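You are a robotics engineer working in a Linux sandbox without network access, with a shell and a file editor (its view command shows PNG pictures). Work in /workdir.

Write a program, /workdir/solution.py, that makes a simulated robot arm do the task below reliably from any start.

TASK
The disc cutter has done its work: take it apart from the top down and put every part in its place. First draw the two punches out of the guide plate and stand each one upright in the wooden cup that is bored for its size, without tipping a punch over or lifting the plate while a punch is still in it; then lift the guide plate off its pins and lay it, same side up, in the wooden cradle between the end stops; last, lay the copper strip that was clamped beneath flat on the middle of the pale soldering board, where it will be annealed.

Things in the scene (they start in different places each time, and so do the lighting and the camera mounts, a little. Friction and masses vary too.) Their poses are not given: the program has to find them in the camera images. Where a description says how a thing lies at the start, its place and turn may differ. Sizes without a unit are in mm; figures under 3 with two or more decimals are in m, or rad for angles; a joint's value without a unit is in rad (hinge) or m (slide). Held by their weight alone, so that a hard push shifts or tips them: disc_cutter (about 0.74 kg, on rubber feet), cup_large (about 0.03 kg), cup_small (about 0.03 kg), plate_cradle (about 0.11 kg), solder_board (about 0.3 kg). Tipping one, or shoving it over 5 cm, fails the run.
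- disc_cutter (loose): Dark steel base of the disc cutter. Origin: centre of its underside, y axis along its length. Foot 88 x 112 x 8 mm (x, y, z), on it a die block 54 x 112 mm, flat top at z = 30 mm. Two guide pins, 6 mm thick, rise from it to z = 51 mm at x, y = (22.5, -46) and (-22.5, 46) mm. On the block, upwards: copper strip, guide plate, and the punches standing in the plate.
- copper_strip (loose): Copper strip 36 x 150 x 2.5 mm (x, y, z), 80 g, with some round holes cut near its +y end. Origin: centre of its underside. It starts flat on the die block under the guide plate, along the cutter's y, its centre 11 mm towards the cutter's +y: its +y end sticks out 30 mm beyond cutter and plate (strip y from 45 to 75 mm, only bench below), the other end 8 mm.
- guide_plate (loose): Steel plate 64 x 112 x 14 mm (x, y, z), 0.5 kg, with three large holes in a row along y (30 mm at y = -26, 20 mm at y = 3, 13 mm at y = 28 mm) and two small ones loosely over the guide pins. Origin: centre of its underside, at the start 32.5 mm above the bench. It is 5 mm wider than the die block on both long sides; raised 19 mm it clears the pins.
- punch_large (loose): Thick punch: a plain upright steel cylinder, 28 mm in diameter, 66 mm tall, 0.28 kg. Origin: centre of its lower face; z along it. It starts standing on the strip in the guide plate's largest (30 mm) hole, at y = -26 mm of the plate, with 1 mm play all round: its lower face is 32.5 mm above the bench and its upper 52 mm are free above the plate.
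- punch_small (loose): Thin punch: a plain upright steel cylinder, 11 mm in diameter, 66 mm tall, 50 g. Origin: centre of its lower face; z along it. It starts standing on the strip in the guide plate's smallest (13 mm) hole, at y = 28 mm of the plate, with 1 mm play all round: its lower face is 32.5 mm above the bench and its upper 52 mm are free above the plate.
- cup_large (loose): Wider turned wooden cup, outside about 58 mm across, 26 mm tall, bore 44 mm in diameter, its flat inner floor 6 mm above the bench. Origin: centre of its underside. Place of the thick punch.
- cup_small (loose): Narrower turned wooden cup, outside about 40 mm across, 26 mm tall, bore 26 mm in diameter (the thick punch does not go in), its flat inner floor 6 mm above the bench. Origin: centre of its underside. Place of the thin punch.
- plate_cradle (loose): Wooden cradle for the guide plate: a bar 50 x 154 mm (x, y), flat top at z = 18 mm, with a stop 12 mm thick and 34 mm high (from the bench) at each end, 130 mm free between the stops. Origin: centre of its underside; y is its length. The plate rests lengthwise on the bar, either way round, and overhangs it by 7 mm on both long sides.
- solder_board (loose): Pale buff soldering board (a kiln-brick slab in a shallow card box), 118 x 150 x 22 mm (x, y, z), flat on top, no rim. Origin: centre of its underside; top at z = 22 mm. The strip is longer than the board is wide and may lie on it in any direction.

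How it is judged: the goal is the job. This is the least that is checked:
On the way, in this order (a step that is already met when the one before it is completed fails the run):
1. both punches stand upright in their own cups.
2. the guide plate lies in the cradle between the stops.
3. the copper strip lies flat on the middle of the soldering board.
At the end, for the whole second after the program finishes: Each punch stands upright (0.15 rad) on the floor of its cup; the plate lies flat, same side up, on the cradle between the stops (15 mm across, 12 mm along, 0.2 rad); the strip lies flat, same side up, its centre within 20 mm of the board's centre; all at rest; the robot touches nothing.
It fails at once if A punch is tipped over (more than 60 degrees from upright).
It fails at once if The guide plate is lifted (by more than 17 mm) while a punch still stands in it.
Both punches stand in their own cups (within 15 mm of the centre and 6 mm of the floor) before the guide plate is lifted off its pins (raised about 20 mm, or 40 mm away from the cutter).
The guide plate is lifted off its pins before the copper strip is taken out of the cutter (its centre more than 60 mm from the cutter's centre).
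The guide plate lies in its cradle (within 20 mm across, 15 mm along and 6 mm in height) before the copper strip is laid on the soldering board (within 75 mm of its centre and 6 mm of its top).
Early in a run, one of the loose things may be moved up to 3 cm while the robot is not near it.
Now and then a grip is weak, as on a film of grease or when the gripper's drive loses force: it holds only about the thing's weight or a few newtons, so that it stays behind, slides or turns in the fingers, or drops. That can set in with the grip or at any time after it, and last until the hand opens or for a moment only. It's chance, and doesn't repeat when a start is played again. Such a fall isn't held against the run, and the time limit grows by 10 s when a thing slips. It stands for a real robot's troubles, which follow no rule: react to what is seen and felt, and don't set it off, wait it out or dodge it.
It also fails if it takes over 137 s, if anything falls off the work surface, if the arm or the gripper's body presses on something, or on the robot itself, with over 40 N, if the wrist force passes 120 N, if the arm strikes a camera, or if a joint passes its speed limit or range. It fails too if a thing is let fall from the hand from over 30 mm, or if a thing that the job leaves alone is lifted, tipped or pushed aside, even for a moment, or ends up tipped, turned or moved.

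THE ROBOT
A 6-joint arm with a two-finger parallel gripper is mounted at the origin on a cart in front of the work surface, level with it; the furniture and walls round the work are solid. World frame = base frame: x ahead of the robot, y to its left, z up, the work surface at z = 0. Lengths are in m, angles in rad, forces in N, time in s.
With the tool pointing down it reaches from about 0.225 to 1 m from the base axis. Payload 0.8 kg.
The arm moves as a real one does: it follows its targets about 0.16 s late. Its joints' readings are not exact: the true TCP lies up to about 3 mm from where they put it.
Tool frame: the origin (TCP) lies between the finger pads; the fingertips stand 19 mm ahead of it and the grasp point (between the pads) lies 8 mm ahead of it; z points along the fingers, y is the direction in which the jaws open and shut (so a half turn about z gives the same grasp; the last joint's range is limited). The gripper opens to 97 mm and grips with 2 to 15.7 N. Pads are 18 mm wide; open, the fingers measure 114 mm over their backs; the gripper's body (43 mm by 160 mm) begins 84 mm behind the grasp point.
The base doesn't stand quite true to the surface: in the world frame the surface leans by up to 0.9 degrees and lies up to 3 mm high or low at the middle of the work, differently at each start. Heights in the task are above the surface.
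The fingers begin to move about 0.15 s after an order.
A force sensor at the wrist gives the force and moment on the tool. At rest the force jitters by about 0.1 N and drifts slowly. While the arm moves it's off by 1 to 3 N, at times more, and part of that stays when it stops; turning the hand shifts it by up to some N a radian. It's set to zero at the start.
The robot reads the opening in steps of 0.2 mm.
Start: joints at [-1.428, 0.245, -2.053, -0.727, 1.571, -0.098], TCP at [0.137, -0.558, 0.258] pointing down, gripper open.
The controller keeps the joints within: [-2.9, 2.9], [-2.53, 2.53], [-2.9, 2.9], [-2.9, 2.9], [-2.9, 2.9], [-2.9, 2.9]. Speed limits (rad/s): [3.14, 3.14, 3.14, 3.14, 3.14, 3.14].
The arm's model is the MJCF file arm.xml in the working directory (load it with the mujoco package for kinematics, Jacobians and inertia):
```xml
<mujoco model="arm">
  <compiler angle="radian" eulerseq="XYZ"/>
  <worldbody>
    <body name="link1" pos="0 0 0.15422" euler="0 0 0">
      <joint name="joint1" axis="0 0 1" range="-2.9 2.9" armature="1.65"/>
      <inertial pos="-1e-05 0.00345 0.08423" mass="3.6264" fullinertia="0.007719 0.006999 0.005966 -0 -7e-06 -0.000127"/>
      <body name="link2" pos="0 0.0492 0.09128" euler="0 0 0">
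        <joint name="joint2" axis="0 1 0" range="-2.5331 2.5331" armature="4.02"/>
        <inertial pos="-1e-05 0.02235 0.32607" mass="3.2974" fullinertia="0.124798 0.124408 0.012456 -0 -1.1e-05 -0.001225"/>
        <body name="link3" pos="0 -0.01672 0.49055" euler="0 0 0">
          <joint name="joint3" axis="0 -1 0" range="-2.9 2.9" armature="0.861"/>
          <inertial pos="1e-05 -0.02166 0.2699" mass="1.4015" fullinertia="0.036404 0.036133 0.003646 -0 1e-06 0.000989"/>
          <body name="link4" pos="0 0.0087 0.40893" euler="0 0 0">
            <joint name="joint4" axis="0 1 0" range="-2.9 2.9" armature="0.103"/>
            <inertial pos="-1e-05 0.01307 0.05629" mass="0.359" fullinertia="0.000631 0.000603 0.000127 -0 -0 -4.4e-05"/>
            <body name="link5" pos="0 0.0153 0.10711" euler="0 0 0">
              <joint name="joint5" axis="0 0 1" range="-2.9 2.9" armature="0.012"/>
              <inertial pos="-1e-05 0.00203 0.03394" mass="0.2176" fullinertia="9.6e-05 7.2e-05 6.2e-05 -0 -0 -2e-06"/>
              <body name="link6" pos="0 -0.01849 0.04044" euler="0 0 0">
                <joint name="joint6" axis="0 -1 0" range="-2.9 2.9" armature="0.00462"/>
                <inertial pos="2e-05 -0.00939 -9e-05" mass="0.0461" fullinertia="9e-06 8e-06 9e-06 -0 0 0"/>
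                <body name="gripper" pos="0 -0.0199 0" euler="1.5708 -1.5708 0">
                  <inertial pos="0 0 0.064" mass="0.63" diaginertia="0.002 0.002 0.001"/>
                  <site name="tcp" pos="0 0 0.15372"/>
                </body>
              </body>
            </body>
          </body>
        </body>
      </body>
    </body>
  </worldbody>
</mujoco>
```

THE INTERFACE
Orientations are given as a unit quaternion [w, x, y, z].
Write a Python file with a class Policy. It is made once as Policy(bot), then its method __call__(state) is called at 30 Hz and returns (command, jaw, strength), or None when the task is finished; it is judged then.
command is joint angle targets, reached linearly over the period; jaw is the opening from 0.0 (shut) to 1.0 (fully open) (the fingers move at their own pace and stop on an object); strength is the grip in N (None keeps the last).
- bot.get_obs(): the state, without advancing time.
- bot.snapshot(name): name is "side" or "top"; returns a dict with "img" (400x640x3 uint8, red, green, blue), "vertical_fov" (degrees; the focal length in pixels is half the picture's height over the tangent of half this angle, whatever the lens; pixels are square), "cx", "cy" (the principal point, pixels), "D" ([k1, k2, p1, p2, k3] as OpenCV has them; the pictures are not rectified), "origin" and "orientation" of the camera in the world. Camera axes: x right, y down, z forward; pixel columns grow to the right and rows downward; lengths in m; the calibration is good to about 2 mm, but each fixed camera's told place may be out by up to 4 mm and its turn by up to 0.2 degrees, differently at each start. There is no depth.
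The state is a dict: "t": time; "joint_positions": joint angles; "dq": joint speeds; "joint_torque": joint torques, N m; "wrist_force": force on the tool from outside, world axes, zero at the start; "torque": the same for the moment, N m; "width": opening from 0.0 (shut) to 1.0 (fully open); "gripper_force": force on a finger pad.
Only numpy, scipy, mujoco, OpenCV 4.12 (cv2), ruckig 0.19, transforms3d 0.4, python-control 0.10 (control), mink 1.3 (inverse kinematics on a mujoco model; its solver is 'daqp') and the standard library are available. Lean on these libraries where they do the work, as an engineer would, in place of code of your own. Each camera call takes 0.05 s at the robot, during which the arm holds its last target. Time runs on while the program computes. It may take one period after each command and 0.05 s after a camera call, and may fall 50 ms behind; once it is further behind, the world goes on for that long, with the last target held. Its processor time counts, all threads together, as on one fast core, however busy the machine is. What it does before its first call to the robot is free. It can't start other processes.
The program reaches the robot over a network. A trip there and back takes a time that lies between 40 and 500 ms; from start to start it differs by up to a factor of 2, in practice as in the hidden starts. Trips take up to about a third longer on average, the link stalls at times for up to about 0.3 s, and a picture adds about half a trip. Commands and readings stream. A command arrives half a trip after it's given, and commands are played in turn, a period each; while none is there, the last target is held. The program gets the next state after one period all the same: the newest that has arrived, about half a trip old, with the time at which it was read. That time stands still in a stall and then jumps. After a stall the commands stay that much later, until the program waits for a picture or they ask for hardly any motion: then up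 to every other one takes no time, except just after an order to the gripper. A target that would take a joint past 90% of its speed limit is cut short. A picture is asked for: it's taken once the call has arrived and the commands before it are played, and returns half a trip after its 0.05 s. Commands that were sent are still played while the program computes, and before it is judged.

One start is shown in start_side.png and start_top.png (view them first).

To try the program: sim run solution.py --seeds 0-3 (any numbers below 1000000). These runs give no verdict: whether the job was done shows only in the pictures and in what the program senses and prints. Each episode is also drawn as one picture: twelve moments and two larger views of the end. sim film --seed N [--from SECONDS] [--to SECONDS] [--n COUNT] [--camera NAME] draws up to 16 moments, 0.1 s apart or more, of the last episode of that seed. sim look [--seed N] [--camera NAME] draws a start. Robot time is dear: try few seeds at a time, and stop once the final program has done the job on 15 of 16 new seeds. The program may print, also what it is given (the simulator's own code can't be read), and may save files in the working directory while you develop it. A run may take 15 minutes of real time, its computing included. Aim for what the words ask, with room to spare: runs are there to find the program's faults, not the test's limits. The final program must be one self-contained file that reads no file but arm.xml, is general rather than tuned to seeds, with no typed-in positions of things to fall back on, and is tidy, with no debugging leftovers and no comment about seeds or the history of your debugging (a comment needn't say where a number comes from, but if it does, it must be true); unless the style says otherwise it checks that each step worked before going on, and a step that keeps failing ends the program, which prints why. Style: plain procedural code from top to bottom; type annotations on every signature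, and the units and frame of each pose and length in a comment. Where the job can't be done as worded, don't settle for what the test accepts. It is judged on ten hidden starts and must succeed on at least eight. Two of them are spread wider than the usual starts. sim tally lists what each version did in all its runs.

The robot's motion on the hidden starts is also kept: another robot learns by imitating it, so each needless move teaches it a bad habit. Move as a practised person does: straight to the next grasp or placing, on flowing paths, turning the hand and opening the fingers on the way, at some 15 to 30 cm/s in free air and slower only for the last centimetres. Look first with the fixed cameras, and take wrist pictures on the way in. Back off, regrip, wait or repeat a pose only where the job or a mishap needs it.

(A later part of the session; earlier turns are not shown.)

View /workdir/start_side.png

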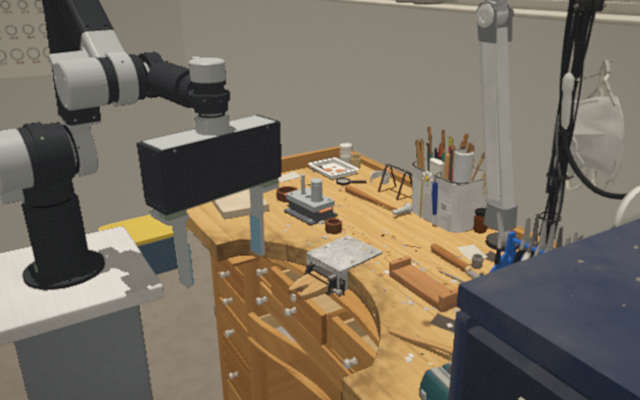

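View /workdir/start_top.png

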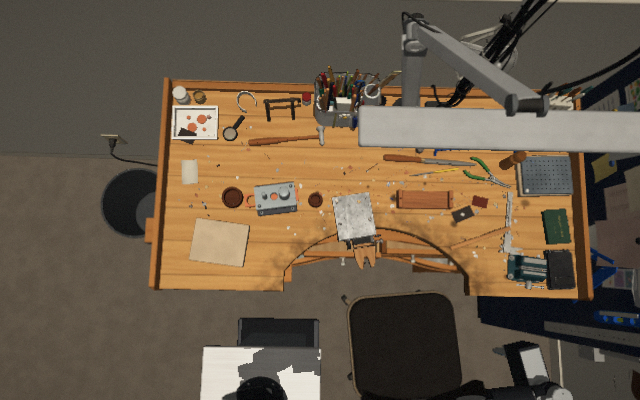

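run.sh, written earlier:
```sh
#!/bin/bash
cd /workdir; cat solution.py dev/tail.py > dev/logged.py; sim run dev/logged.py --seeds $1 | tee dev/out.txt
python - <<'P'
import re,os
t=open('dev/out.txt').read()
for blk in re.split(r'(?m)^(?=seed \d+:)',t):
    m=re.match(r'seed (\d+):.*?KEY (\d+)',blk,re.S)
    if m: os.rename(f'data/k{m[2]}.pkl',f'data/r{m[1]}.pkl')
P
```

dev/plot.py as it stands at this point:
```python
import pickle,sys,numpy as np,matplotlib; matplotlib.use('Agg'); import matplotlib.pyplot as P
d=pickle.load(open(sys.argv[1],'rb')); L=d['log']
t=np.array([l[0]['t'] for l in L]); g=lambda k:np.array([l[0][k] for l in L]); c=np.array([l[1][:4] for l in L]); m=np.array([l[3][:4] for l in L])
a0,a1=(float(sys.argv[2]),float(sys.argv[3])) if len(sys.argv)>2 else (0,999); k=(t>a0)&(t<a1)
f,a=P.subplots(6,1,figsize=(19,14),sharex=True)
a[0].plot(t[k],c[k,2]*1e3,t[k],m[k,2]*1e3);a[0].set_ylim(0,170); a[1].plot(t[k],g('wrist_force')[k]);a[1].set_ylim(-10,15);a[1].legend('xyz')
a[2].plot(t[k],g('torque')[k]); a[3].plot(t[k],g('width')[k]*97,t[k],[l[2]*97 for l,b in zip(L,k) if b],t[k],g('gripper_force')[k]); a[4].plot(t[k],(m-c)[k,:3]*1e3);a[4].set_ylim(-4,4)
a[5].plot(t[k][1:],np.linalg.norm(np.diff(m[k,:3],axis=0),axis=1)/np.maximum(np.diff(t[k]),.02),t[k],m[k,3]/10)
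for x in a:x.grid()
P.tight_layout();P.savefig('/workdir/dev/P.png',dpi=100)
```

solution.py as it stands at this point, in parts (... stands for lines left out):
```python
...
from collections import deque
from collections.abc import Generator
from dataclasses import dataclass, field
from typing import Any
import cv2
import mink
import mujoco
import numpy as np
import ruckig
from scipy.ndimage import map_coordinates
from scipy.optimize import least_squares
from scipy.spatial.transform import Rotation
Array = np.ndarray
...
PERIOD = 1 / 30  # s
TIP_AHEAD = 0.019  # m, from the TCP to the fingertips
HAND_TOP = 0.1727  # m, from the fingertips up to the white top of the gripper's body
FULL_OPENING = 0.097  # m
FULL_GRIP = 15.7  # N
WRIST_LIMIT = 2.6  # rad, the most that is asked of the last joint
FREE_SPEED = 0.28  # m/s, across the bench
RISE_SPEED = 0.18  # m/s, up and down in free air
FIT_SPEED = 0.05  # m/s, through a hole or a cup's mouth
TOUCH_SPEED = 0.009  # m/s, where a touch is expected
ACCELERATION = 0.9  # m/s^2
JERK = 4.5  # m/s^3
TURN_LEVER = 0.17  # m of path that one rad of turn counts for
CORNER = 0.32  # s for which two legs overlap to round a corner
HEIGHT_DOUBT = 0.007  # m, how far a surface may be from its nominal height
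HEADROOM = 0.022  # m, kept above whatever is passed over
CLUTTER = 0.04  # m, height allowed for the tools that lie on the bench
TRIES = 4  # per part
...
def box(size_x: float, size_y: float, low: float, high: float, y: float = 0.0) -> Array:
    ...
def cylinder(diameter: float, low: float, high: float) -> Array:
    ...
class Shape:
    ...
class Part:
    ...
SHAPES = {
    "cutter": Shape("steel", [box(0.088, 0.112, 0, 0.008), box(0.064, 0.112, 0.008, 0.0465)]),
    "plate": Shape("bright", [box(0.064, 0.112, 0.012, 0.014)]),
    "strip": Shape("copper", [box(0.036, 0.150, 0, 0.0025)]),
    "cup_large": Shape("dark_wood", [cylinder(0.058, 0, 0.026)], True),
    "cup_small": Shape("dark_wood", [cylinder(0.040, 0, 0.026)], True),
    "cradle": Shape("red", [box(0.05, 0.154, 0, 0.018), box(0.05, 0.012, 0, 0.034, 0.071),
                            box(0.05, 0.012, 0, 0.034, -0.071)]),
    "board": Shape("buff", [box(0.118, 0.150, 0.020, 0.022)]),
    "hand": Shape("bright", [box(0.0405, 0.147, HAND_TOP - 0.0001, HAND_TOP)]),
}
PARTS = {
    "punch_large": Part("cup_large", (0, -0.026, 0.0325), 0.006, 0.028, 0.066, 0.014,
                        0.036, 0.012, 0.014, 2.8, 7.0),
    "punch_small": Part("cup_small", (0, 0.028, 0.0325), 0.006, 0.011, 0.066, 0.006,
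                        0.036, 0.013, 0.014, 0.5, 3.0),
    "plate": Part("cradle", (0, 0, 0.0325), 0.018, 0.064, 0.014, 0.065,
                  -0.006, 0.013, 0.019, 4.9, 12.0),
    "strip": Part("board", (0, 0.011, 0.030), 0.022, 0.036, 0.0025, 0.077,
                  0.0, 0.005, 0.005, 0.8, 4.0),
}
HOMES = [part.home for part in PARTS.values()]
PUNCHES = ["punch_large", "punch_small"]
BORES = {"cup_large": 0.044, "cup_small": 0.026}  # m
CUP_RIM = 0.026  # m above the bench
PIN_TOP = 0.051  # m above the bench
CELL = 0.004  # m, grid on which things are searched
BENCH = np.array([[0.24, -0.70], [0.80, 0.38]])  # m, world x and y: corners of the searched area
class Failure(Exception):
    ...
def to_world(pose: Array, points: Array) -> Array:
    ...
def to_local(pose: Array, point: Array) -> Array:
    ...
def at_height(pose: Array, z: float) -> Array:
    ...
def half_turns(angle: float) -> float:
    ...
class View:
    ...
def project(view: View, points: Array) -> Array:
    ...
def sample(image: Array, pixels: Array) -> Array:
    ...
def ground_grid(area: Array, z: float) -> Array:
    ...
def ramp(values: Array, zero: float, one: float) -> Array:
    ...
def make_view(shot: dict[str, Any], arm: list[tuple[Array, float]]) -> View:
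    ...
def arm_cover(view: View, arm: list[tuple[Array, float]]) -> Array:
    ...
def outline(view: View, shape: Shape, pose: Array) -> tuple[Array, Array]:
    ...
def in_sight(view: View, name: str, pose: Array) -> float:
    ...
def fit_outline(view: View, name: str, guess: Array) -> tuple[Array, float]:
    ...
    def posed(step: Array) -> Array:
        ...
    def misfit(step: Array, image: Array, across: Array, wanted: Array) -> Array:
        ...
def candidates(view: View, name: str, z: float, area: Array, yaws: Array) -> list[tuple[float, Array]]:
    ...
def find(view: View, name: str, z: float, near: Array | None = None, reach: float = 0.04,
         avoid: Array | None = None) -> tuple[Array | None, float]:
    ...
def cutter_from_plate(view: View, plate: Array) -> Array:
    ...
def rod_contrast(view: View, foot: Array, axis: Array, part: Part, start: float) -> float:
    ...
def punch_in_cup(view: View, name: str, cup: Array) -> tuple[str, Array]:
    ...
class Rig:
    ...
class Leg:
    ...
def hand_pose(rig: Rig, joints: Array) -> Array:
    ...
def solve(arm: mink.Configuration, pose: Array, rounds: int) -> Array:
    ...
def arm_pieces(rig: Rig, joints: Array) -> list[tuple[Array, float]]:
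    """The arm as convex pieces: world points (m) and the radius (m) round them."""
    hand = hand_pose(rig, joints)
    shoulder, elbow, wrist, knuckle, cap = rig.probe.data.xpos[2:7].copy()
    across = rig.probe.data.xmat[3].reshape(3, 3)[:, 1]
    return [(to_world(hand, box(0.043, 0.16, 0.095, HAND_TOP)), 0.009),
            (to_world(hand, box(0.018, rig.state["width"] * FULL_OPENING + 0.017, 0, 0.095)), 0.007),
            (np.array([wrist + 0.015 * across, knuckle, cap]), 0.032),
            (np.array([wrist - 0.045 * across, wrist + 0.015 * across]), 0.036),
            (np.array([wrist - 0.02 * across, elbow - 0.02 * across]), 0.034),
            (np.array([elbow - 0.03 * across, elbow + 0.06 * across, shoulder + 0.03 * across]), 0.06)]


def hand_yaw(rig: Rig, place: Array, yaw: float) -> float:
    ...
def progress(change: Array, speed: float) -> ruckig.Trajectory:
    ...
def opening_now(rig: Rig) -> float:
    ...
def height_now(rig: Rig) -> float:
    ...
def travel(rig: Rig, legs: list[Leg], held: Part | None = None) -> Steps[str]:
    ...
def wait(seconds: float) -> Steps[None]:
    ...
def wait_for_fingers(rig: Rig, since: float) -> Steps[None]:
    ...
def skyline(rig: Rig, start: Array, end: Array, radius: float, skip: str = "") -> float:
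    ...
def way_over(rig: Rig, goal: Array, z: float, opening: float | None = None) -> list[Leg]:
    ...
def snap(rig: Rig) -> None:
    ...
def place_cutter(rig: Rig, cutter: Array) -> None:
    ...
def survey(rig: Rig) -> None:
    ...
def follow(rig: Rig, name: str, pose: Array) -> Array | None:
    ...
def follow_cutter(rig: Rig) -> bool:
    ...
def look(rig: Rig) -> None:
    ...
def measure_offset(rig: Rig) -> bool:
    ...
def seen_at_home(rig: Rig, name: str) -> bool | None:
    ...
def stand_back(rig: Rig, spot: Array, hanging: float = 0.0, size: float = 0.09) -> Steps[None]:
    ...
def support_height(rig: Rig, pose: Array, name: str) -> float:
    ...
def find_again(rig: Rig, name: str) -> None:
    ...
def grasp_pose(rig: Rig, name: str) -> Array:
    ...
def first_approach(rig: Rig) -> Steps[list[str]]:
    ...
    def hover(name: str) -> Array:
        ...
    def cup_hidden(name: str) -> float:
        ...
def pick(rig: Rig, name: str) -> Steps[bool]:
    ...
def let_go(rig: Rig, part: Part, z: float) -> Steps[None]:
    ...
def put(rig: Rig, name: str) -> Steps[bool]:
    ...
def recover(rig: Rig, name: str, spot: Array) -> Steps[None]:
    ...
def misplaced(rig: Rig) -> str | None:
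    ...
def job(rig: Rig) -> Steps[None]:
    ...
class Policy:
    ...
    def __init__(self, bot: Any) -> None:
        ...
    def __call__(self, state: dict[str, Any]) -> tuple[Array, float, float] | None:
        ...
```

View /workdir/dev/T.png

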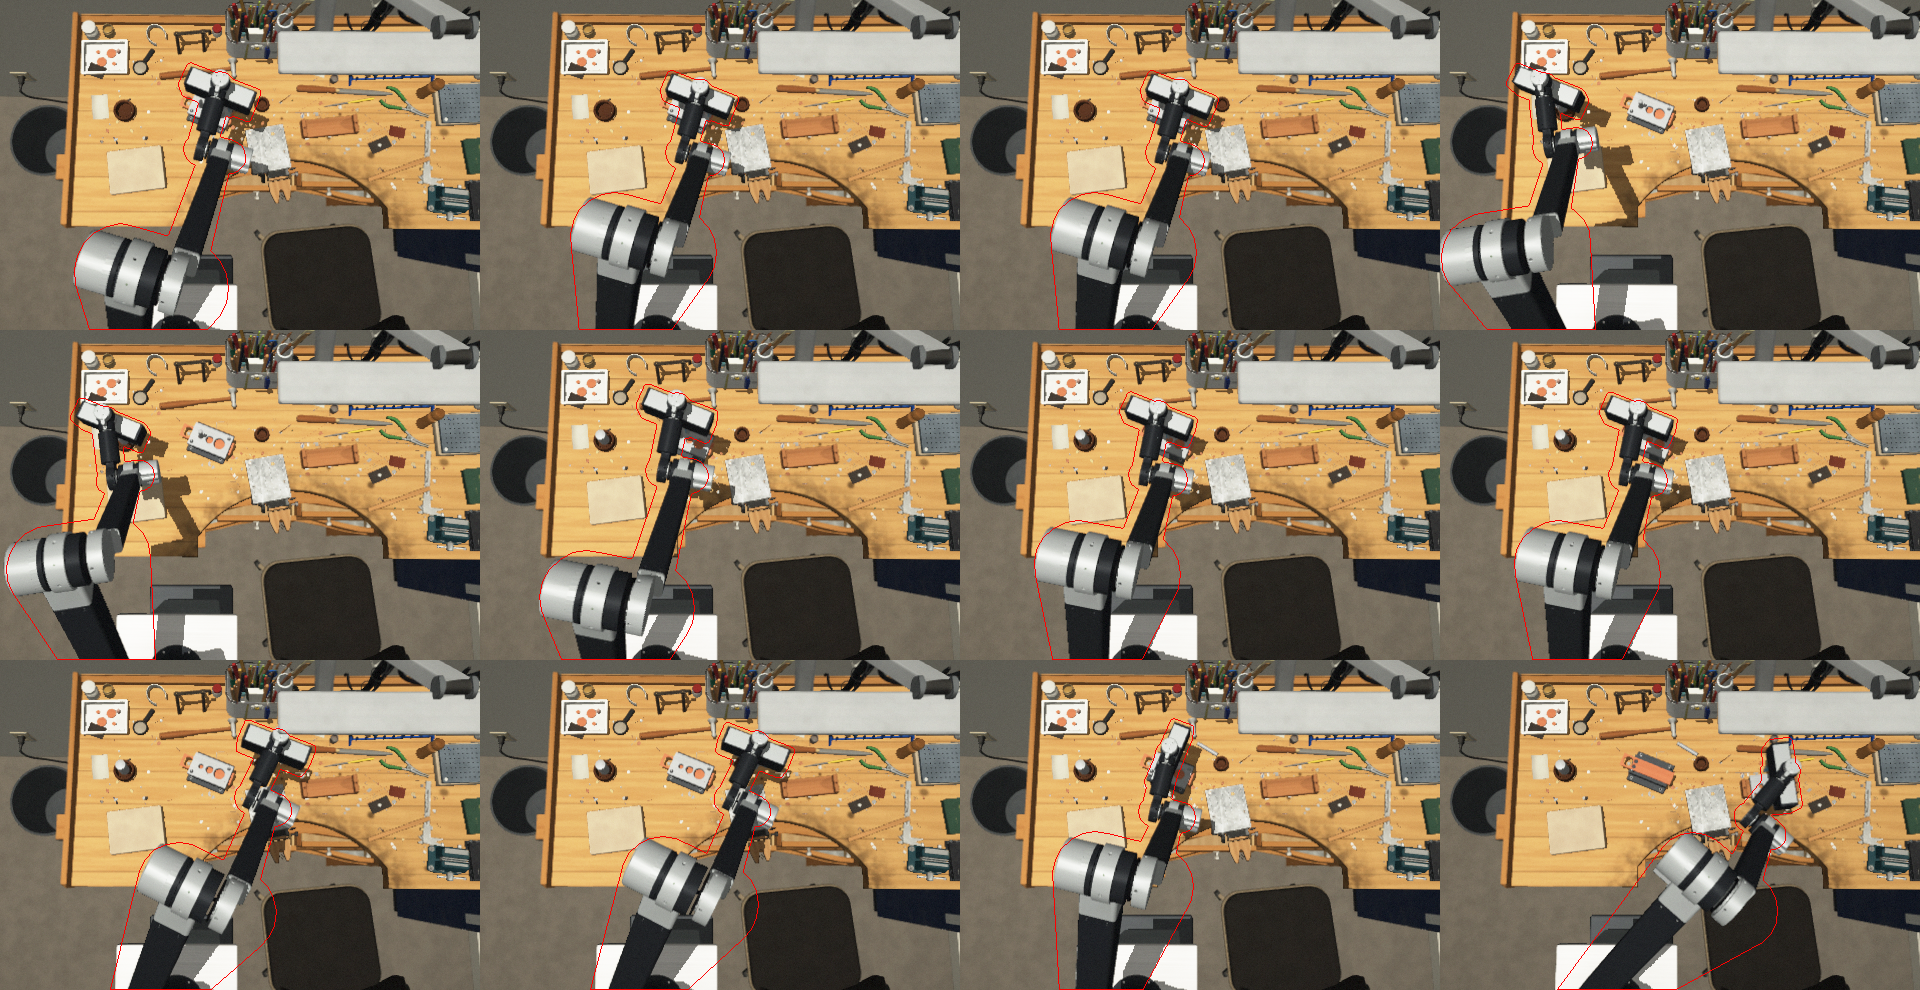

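```bash
cd /workdir; python - <<'E'
s=open('solution.py').read()
s=s.replace("wrist - 0.045 * across, wrist + 0.015 * across]), 0.036)","wrist - 0.055 * across, wrist + 0.005 * across]), 0.036)")
s=s.replace("[elbow - 0.03 * across, elbow + 0.06 * across, shoulder + 0.03 * across]), 0.06)","[elbow + 0.015 * across, elbow + 0.06 * across, shoulder + 0.03 * across]), 0.06)")
open('solution.py','w').write(s)
E
dev/run.sh 0-3
```

```text
seed 0: ran (37.12 s, 0.4 s of it while the program computed)
  peaks (forces smoothed over 0.04 s; joint_speed as a share of its limit): {'wrist_N': 40.19, 'joint_speed': 0.46}
  printed:
      t=4.5 cup_small moved [ 9.  11.6  0.   0. ]
      t=8.5 touched z=49.7 (goal 33.0) w=28.0
      t=15.6 touched z=40.5 (goal 33.0) w=10.9
      t=23.8 touched z=11.6 (goal 3.0) w=64.2
      t=28.4 touched z=33.6 (goal 20.0) w=46.1
      t=33.1 touched z=26.7 (goal 13.0) w=35.9
    done: every part is in its place
    KEY 3189772 offset [-2.1  1.7]
seed 1: ran (39.17 s, 0.64 s of it while the program computed)
  peaks (forces smoothed over 0.04 s; joint_speed as a share of its limit): {'wrist_N': 26.82, 'joint_speed': 0.41}
  printed:
      t=5.6 cup_large moved [ -9.9 -18.1   0.    0. ]
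      t=11.7 touched z=42.2 (goal 33.0) w=28.0
      t=18.7 touched z=41.6 (goal 33.0) w=10.9
      t=25.6 touched z=14.5 (goal 3.0) w=64.2
      t=29.7 touched z=29.7 (goal 20.0) w=46.1
      t=35.3 touched z=22.8 (goal 13.0) w=35.9
    done: every part is in its place
    KEY 3375878 offset [ 3.5 -2.4]
seed 2: ran (37.39 s, 0.37 s of it while the program computed)
  peaks (forces smoothed over 0.04 s; joint_speed as a share of its limit): {'wrist_N': 24.37, 'joint_speed': 0.45}
  printed:
      t=4.6 cradle moved [ 9.6 27.1  0.  -0.2]
      t=8.8 touched z=44.5 (goal 33.0) w=28.0
      t=15.7 touched z=40.6 (goal 33.0) w=10.9
      t=22.5 touched z=13.7 (goal 3.0) w=64.2
      t=26.2 touched z=31.1 (goal 20.0) w=46.1
      t=31.9 touched z=18.9 (goal 13.0) w=35.9
    done: every part is in its place
    KEY 3017785 offset [-2.6  1.1]
seed 3: ran (51.46 s, 0.61 s of it while the program computed)
  peaks (forces smoothed over 0.04 s; joint_speed as a share of its limit): {'wrist_N': 26.52, 'joint_speed': 0.52}
  printed:
      t=4.5 cup_large moved [-20.1   0.4   0.    0. ]
      t=8.6 touched z=42.0 (goal 33.0) w=28.0
      t=13.4 lost z=110.8 (goal 33.0) w=0.5
    punch_small slipped from the fingers
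    punch_small was missed
      t=30.1 touched z=44.5 (goal 33.0) w=10.9
      t=37.1 touched z=16.0 (goal 3.0) w=64.2
      t=41.6 touched z=29.2 (goal 20.0) w=46.1
      t=47.2 touched z=18.9 (goal 13.0) w=36.0
    done: every part is in its place
    KEY 3005770 offset [0.8 3.8]
seed 0 drawn, picture: /workdir/pics/film_23_0.png
seed 1 drawn, picture: /workdir/pics/film_23_1.png
seed 2 drawn, picture: /workdir/pics/film_23_2.png
seed 3 drawn, picture: /workdir/pics/film_23_3.png
4 run
```

View /workdir/pics/film_23_3.png

```bash
cd /workdir/dev; sed -i 's/set_ylim(-10,15)/set_ylim(-15,30)/' plot.py; python plot.py ../data/r0.pkl; cp P.png P0.png; python plot.py ../data/r3.pkl 8 34; cat > pics.py <<'E'
import pickle,sys,cv2,numpy as np
T=[]
for s in sys.argv[1:]:
    last=s.endswith('L'); s=s.rstrip('L')
    P=pickle.load(open(f'/workdir/data/r{s}.pkl','rb'))['pics']
    for p in (P[-1:] if last else P):
        a=cv2.resize(p['shot']['img'][110:290,150:470],None,fx=1.5,fy=1.5,interpolation=cv2.INTER_CUBIC); cv2.putText(a,'%s t=%.1f'%(s,p['obs']['t']),(5,20),0,.6,(0,255,255),2);T.append(a)
while len(T)%4:T.append(T[0]*0)
cv2.imwrite('/workdir/dev/T.png',np.vstack([np.hstack(T[i:i+4]) for i in range(0,len(T),4)])[...,::-1])
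E
python pics.py 3 0L 1L 2L
```

View /workdir/dev/P0.png

View /workdir/dev/P.png

View /workdir/dev/T.png

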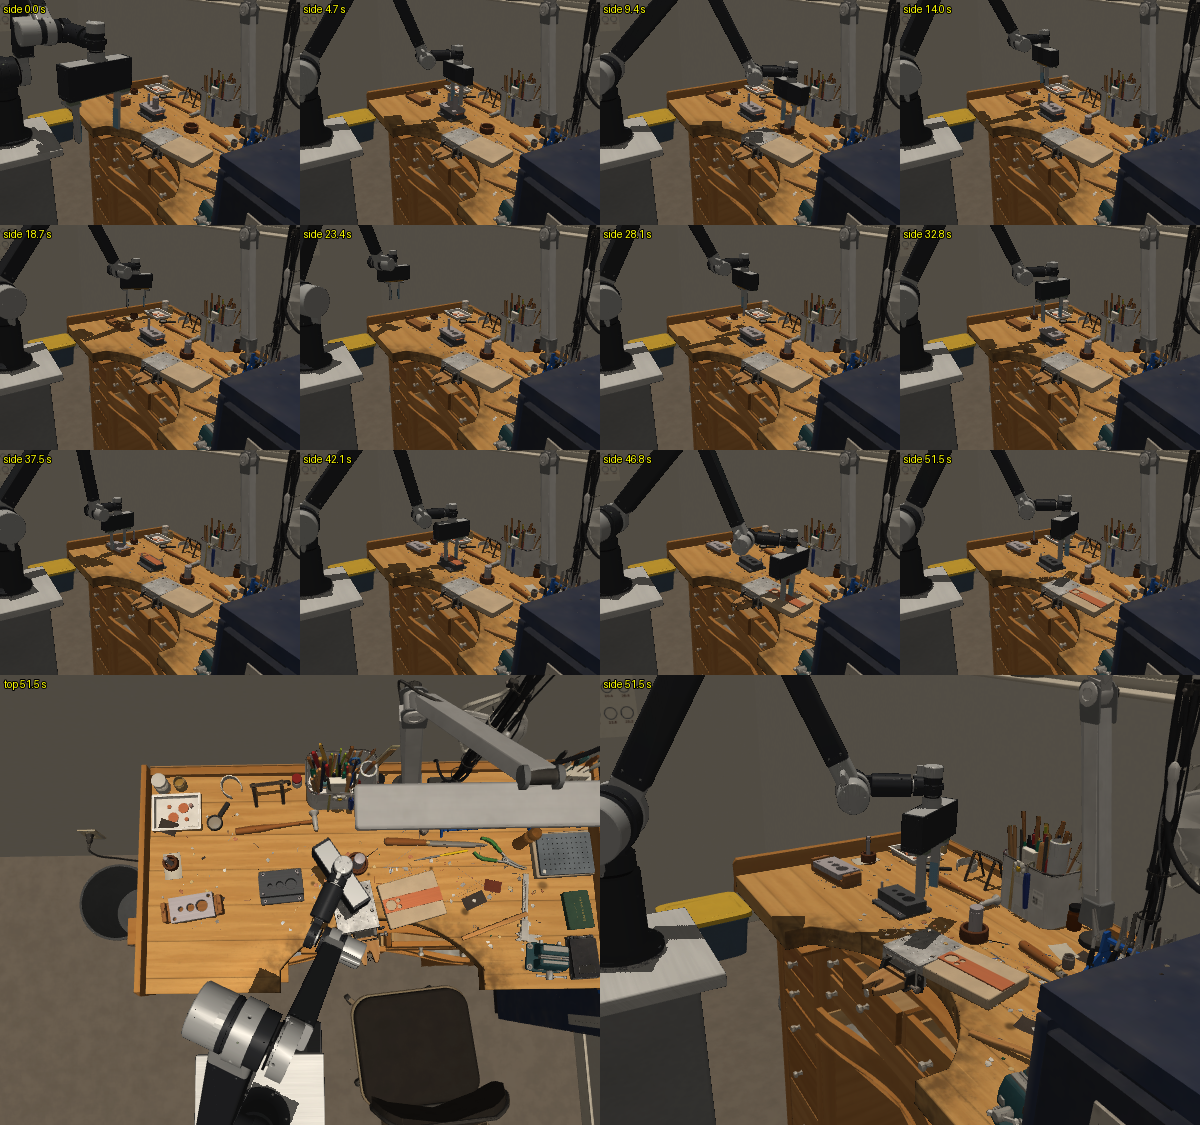

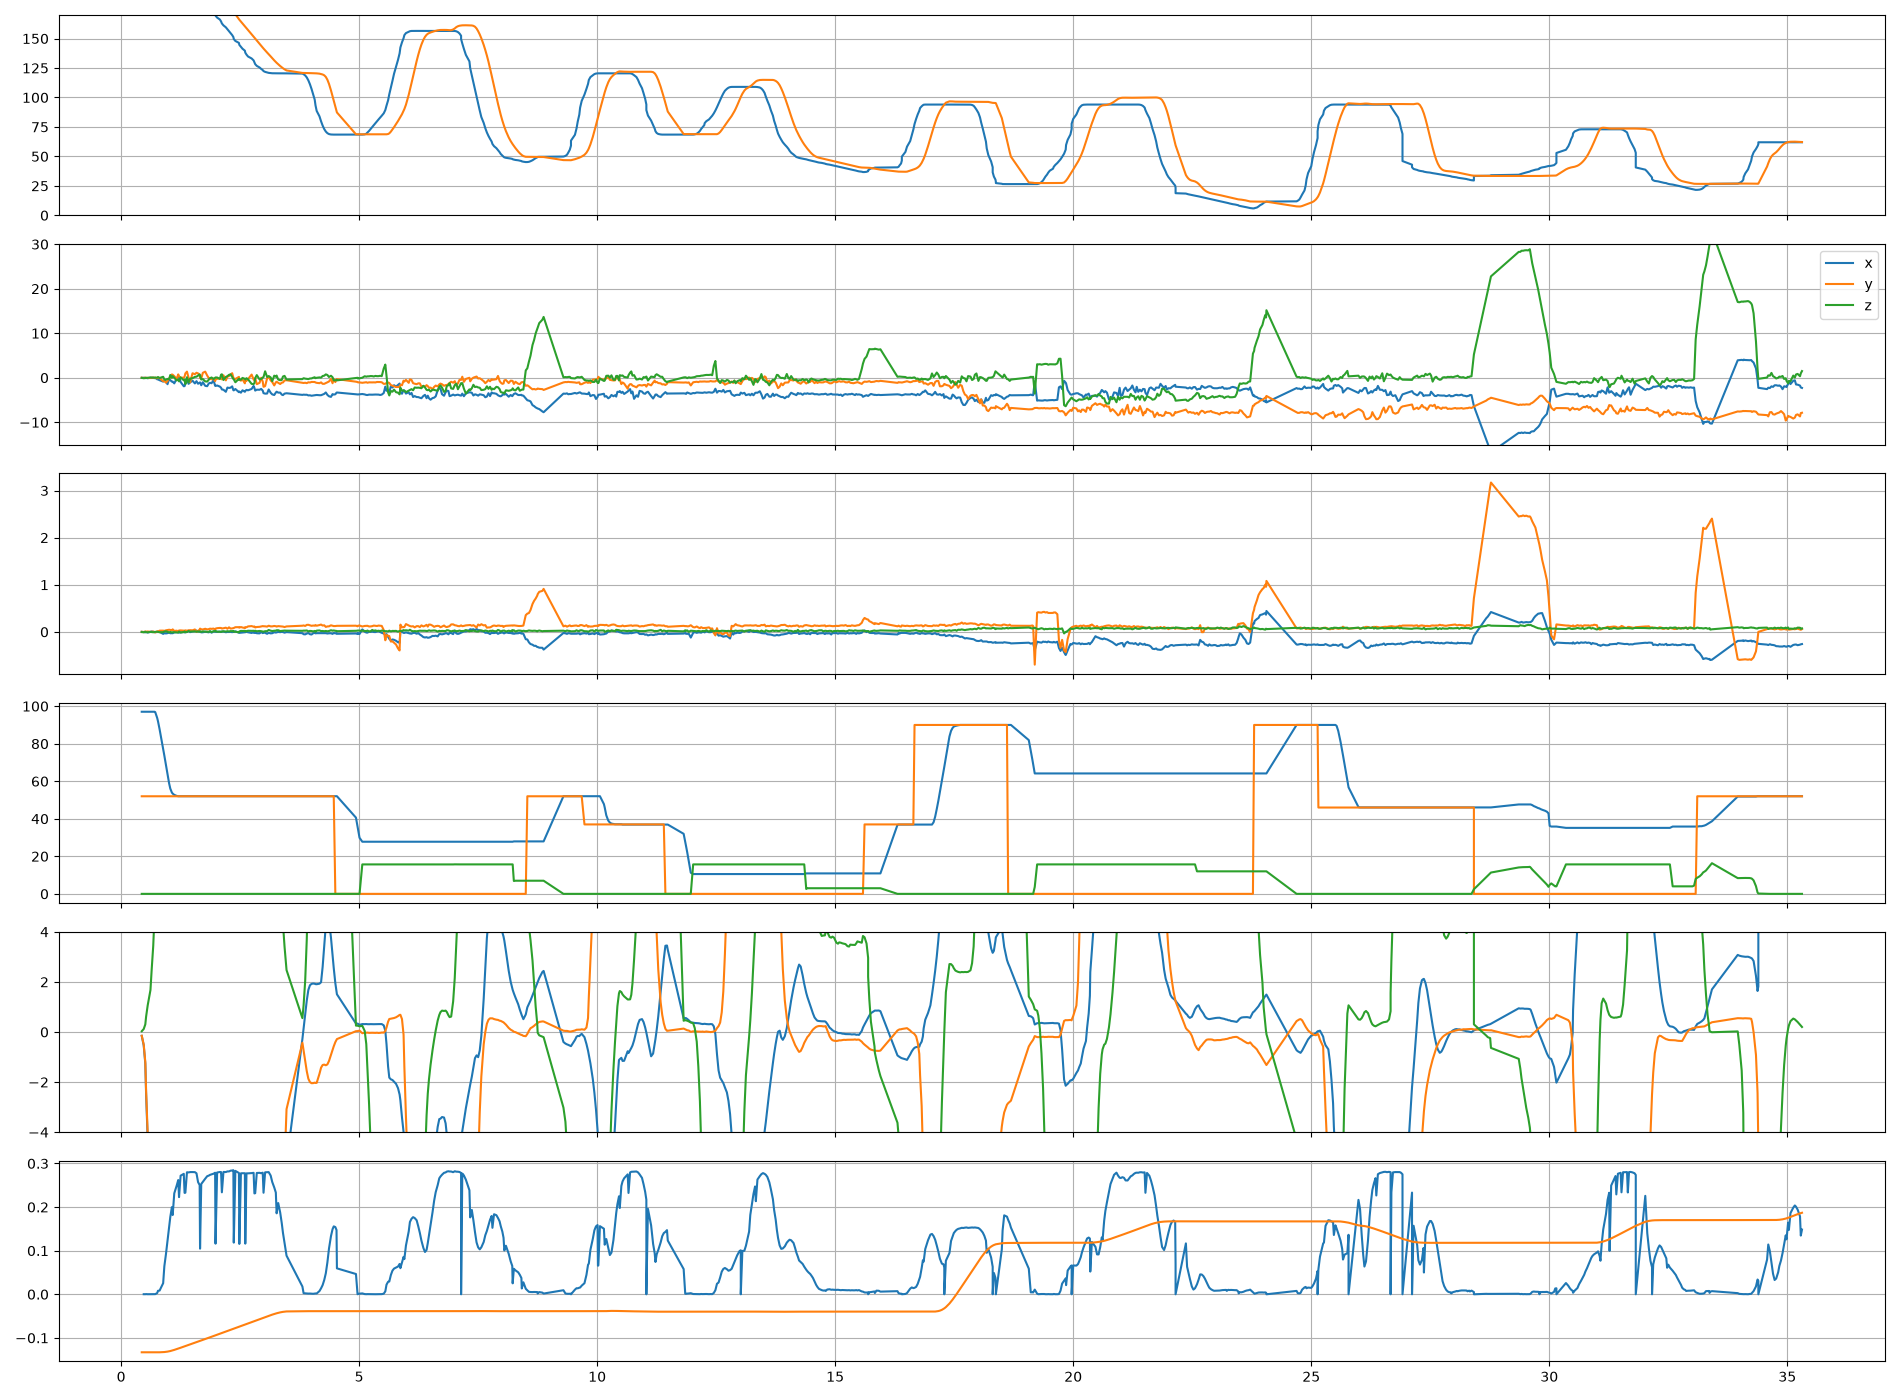

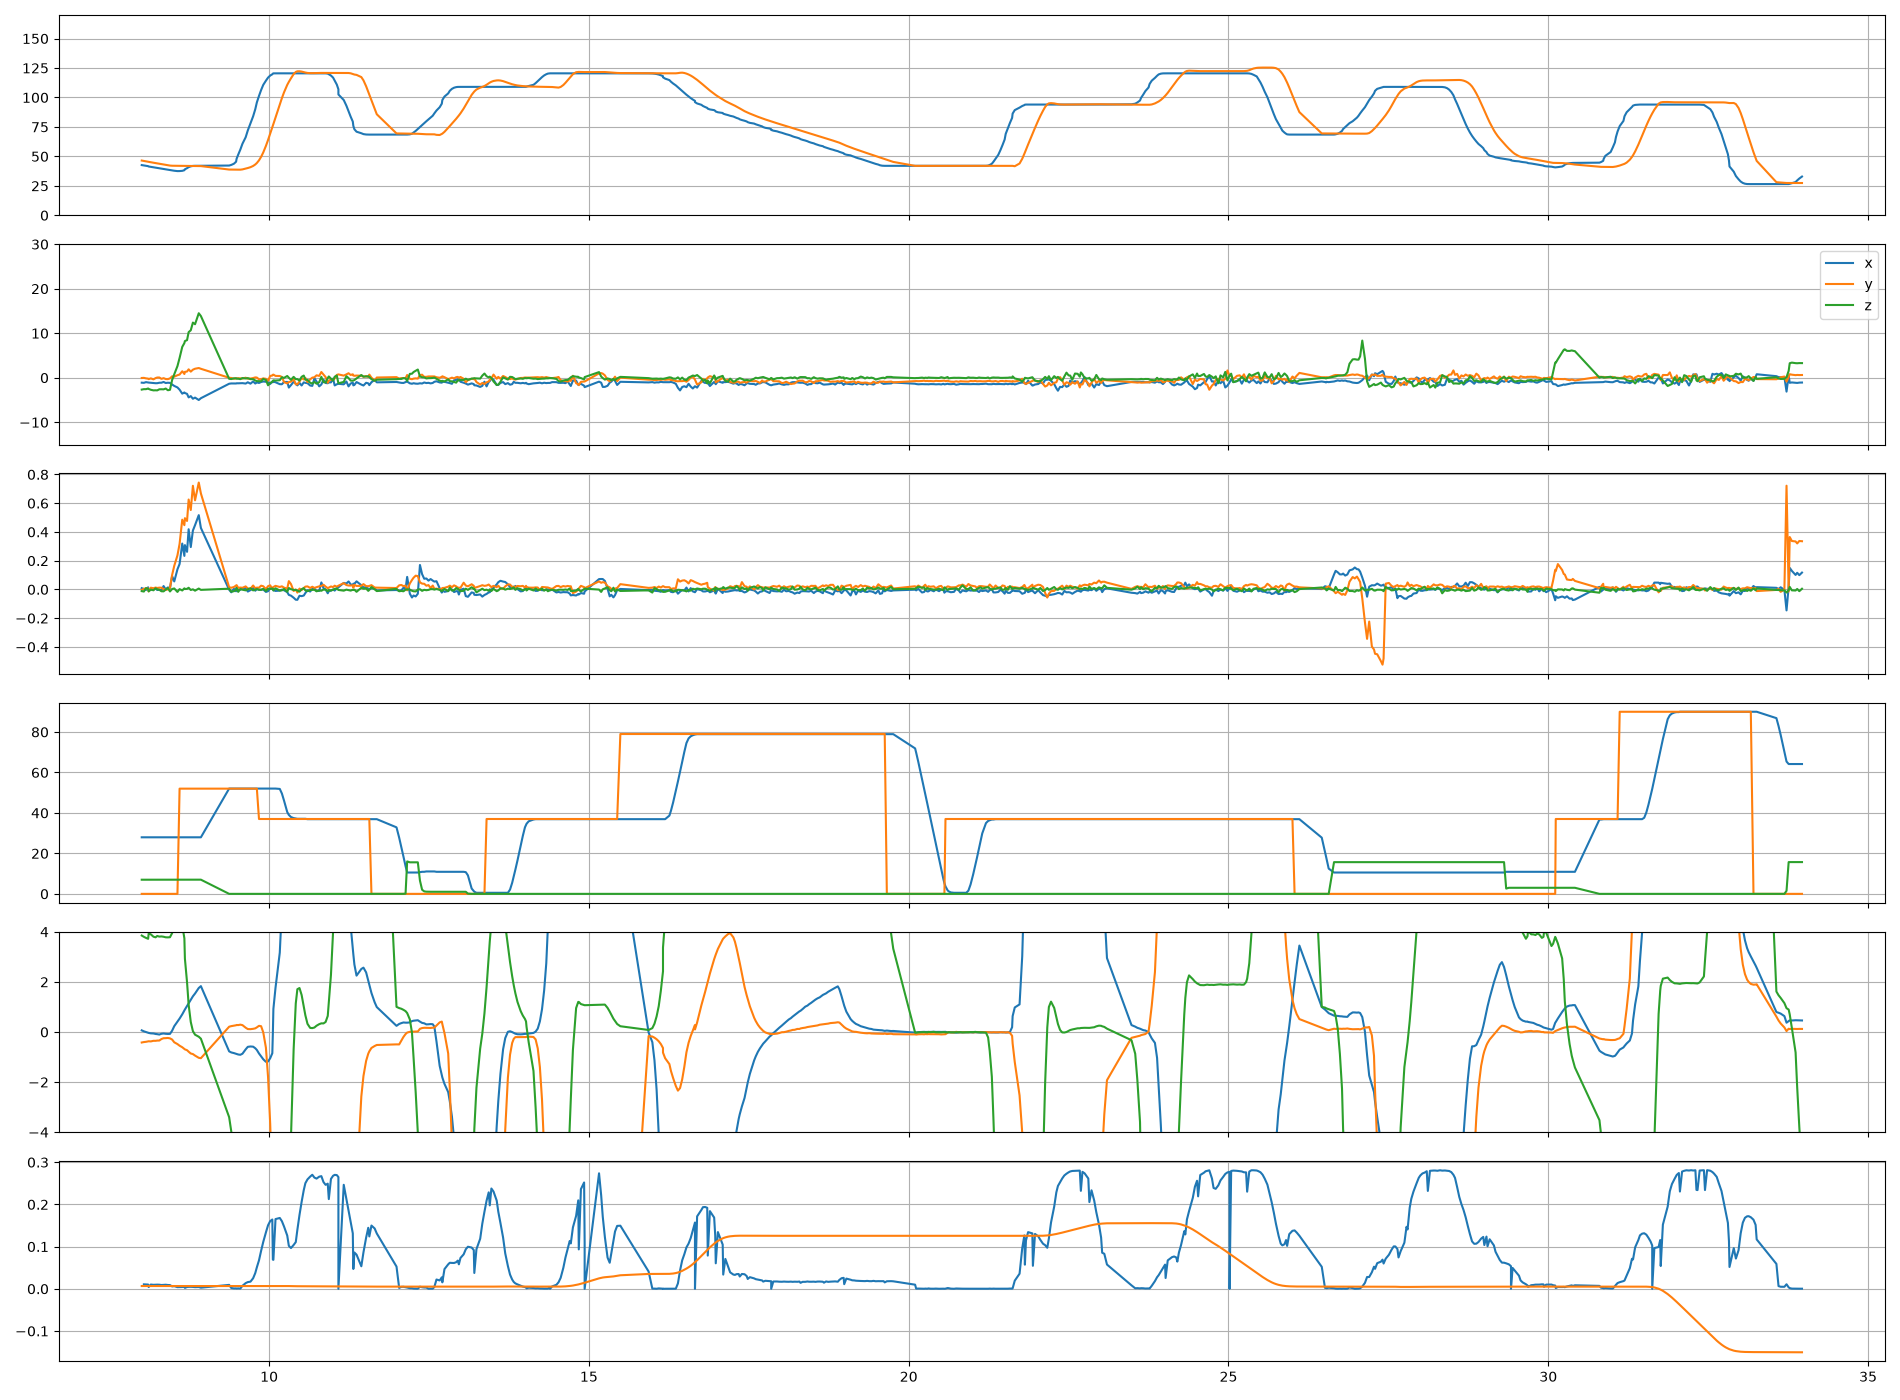

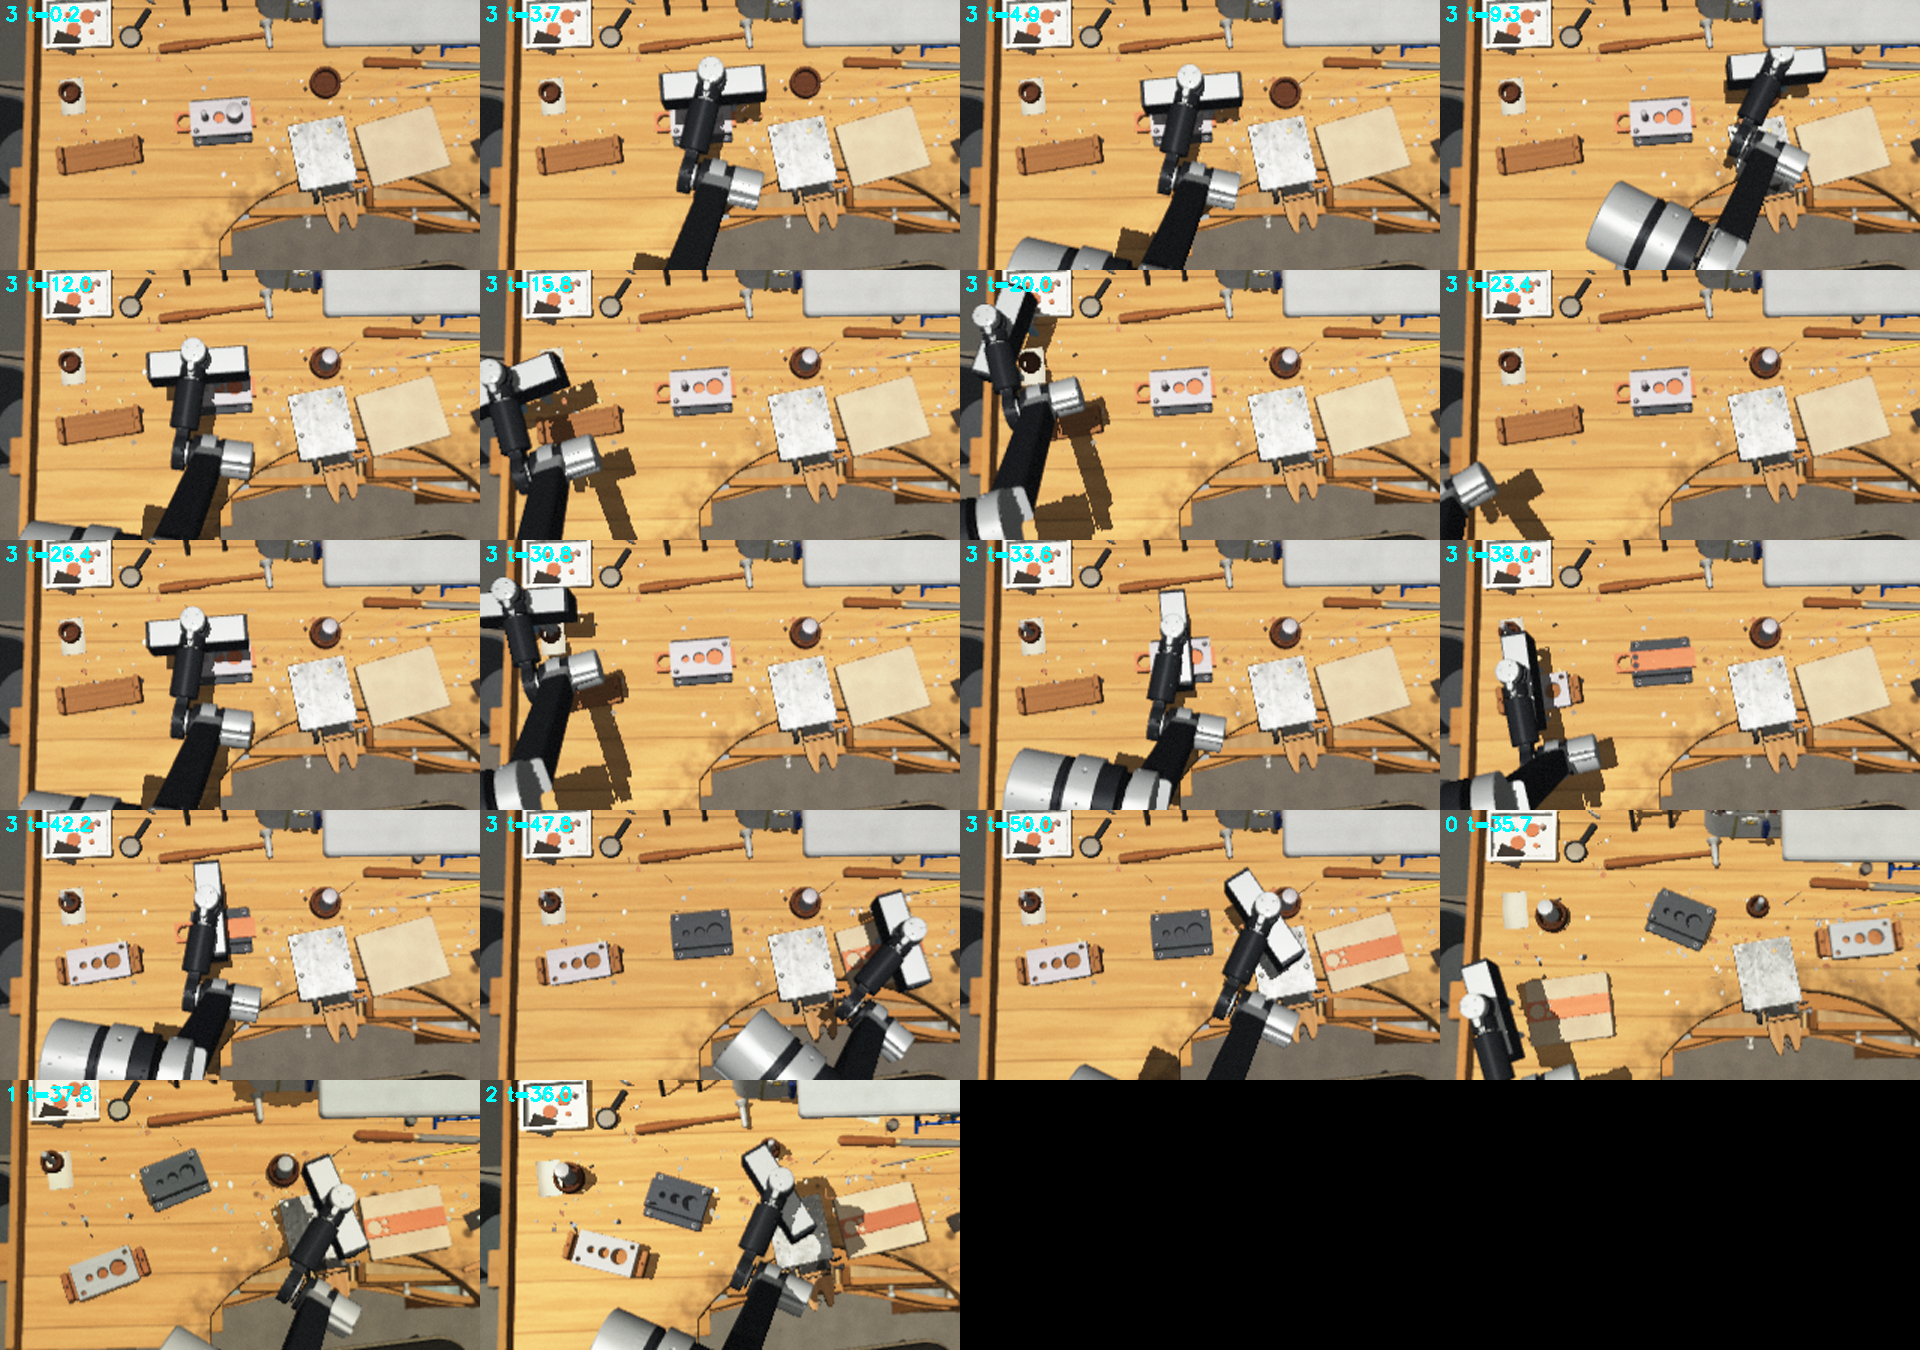

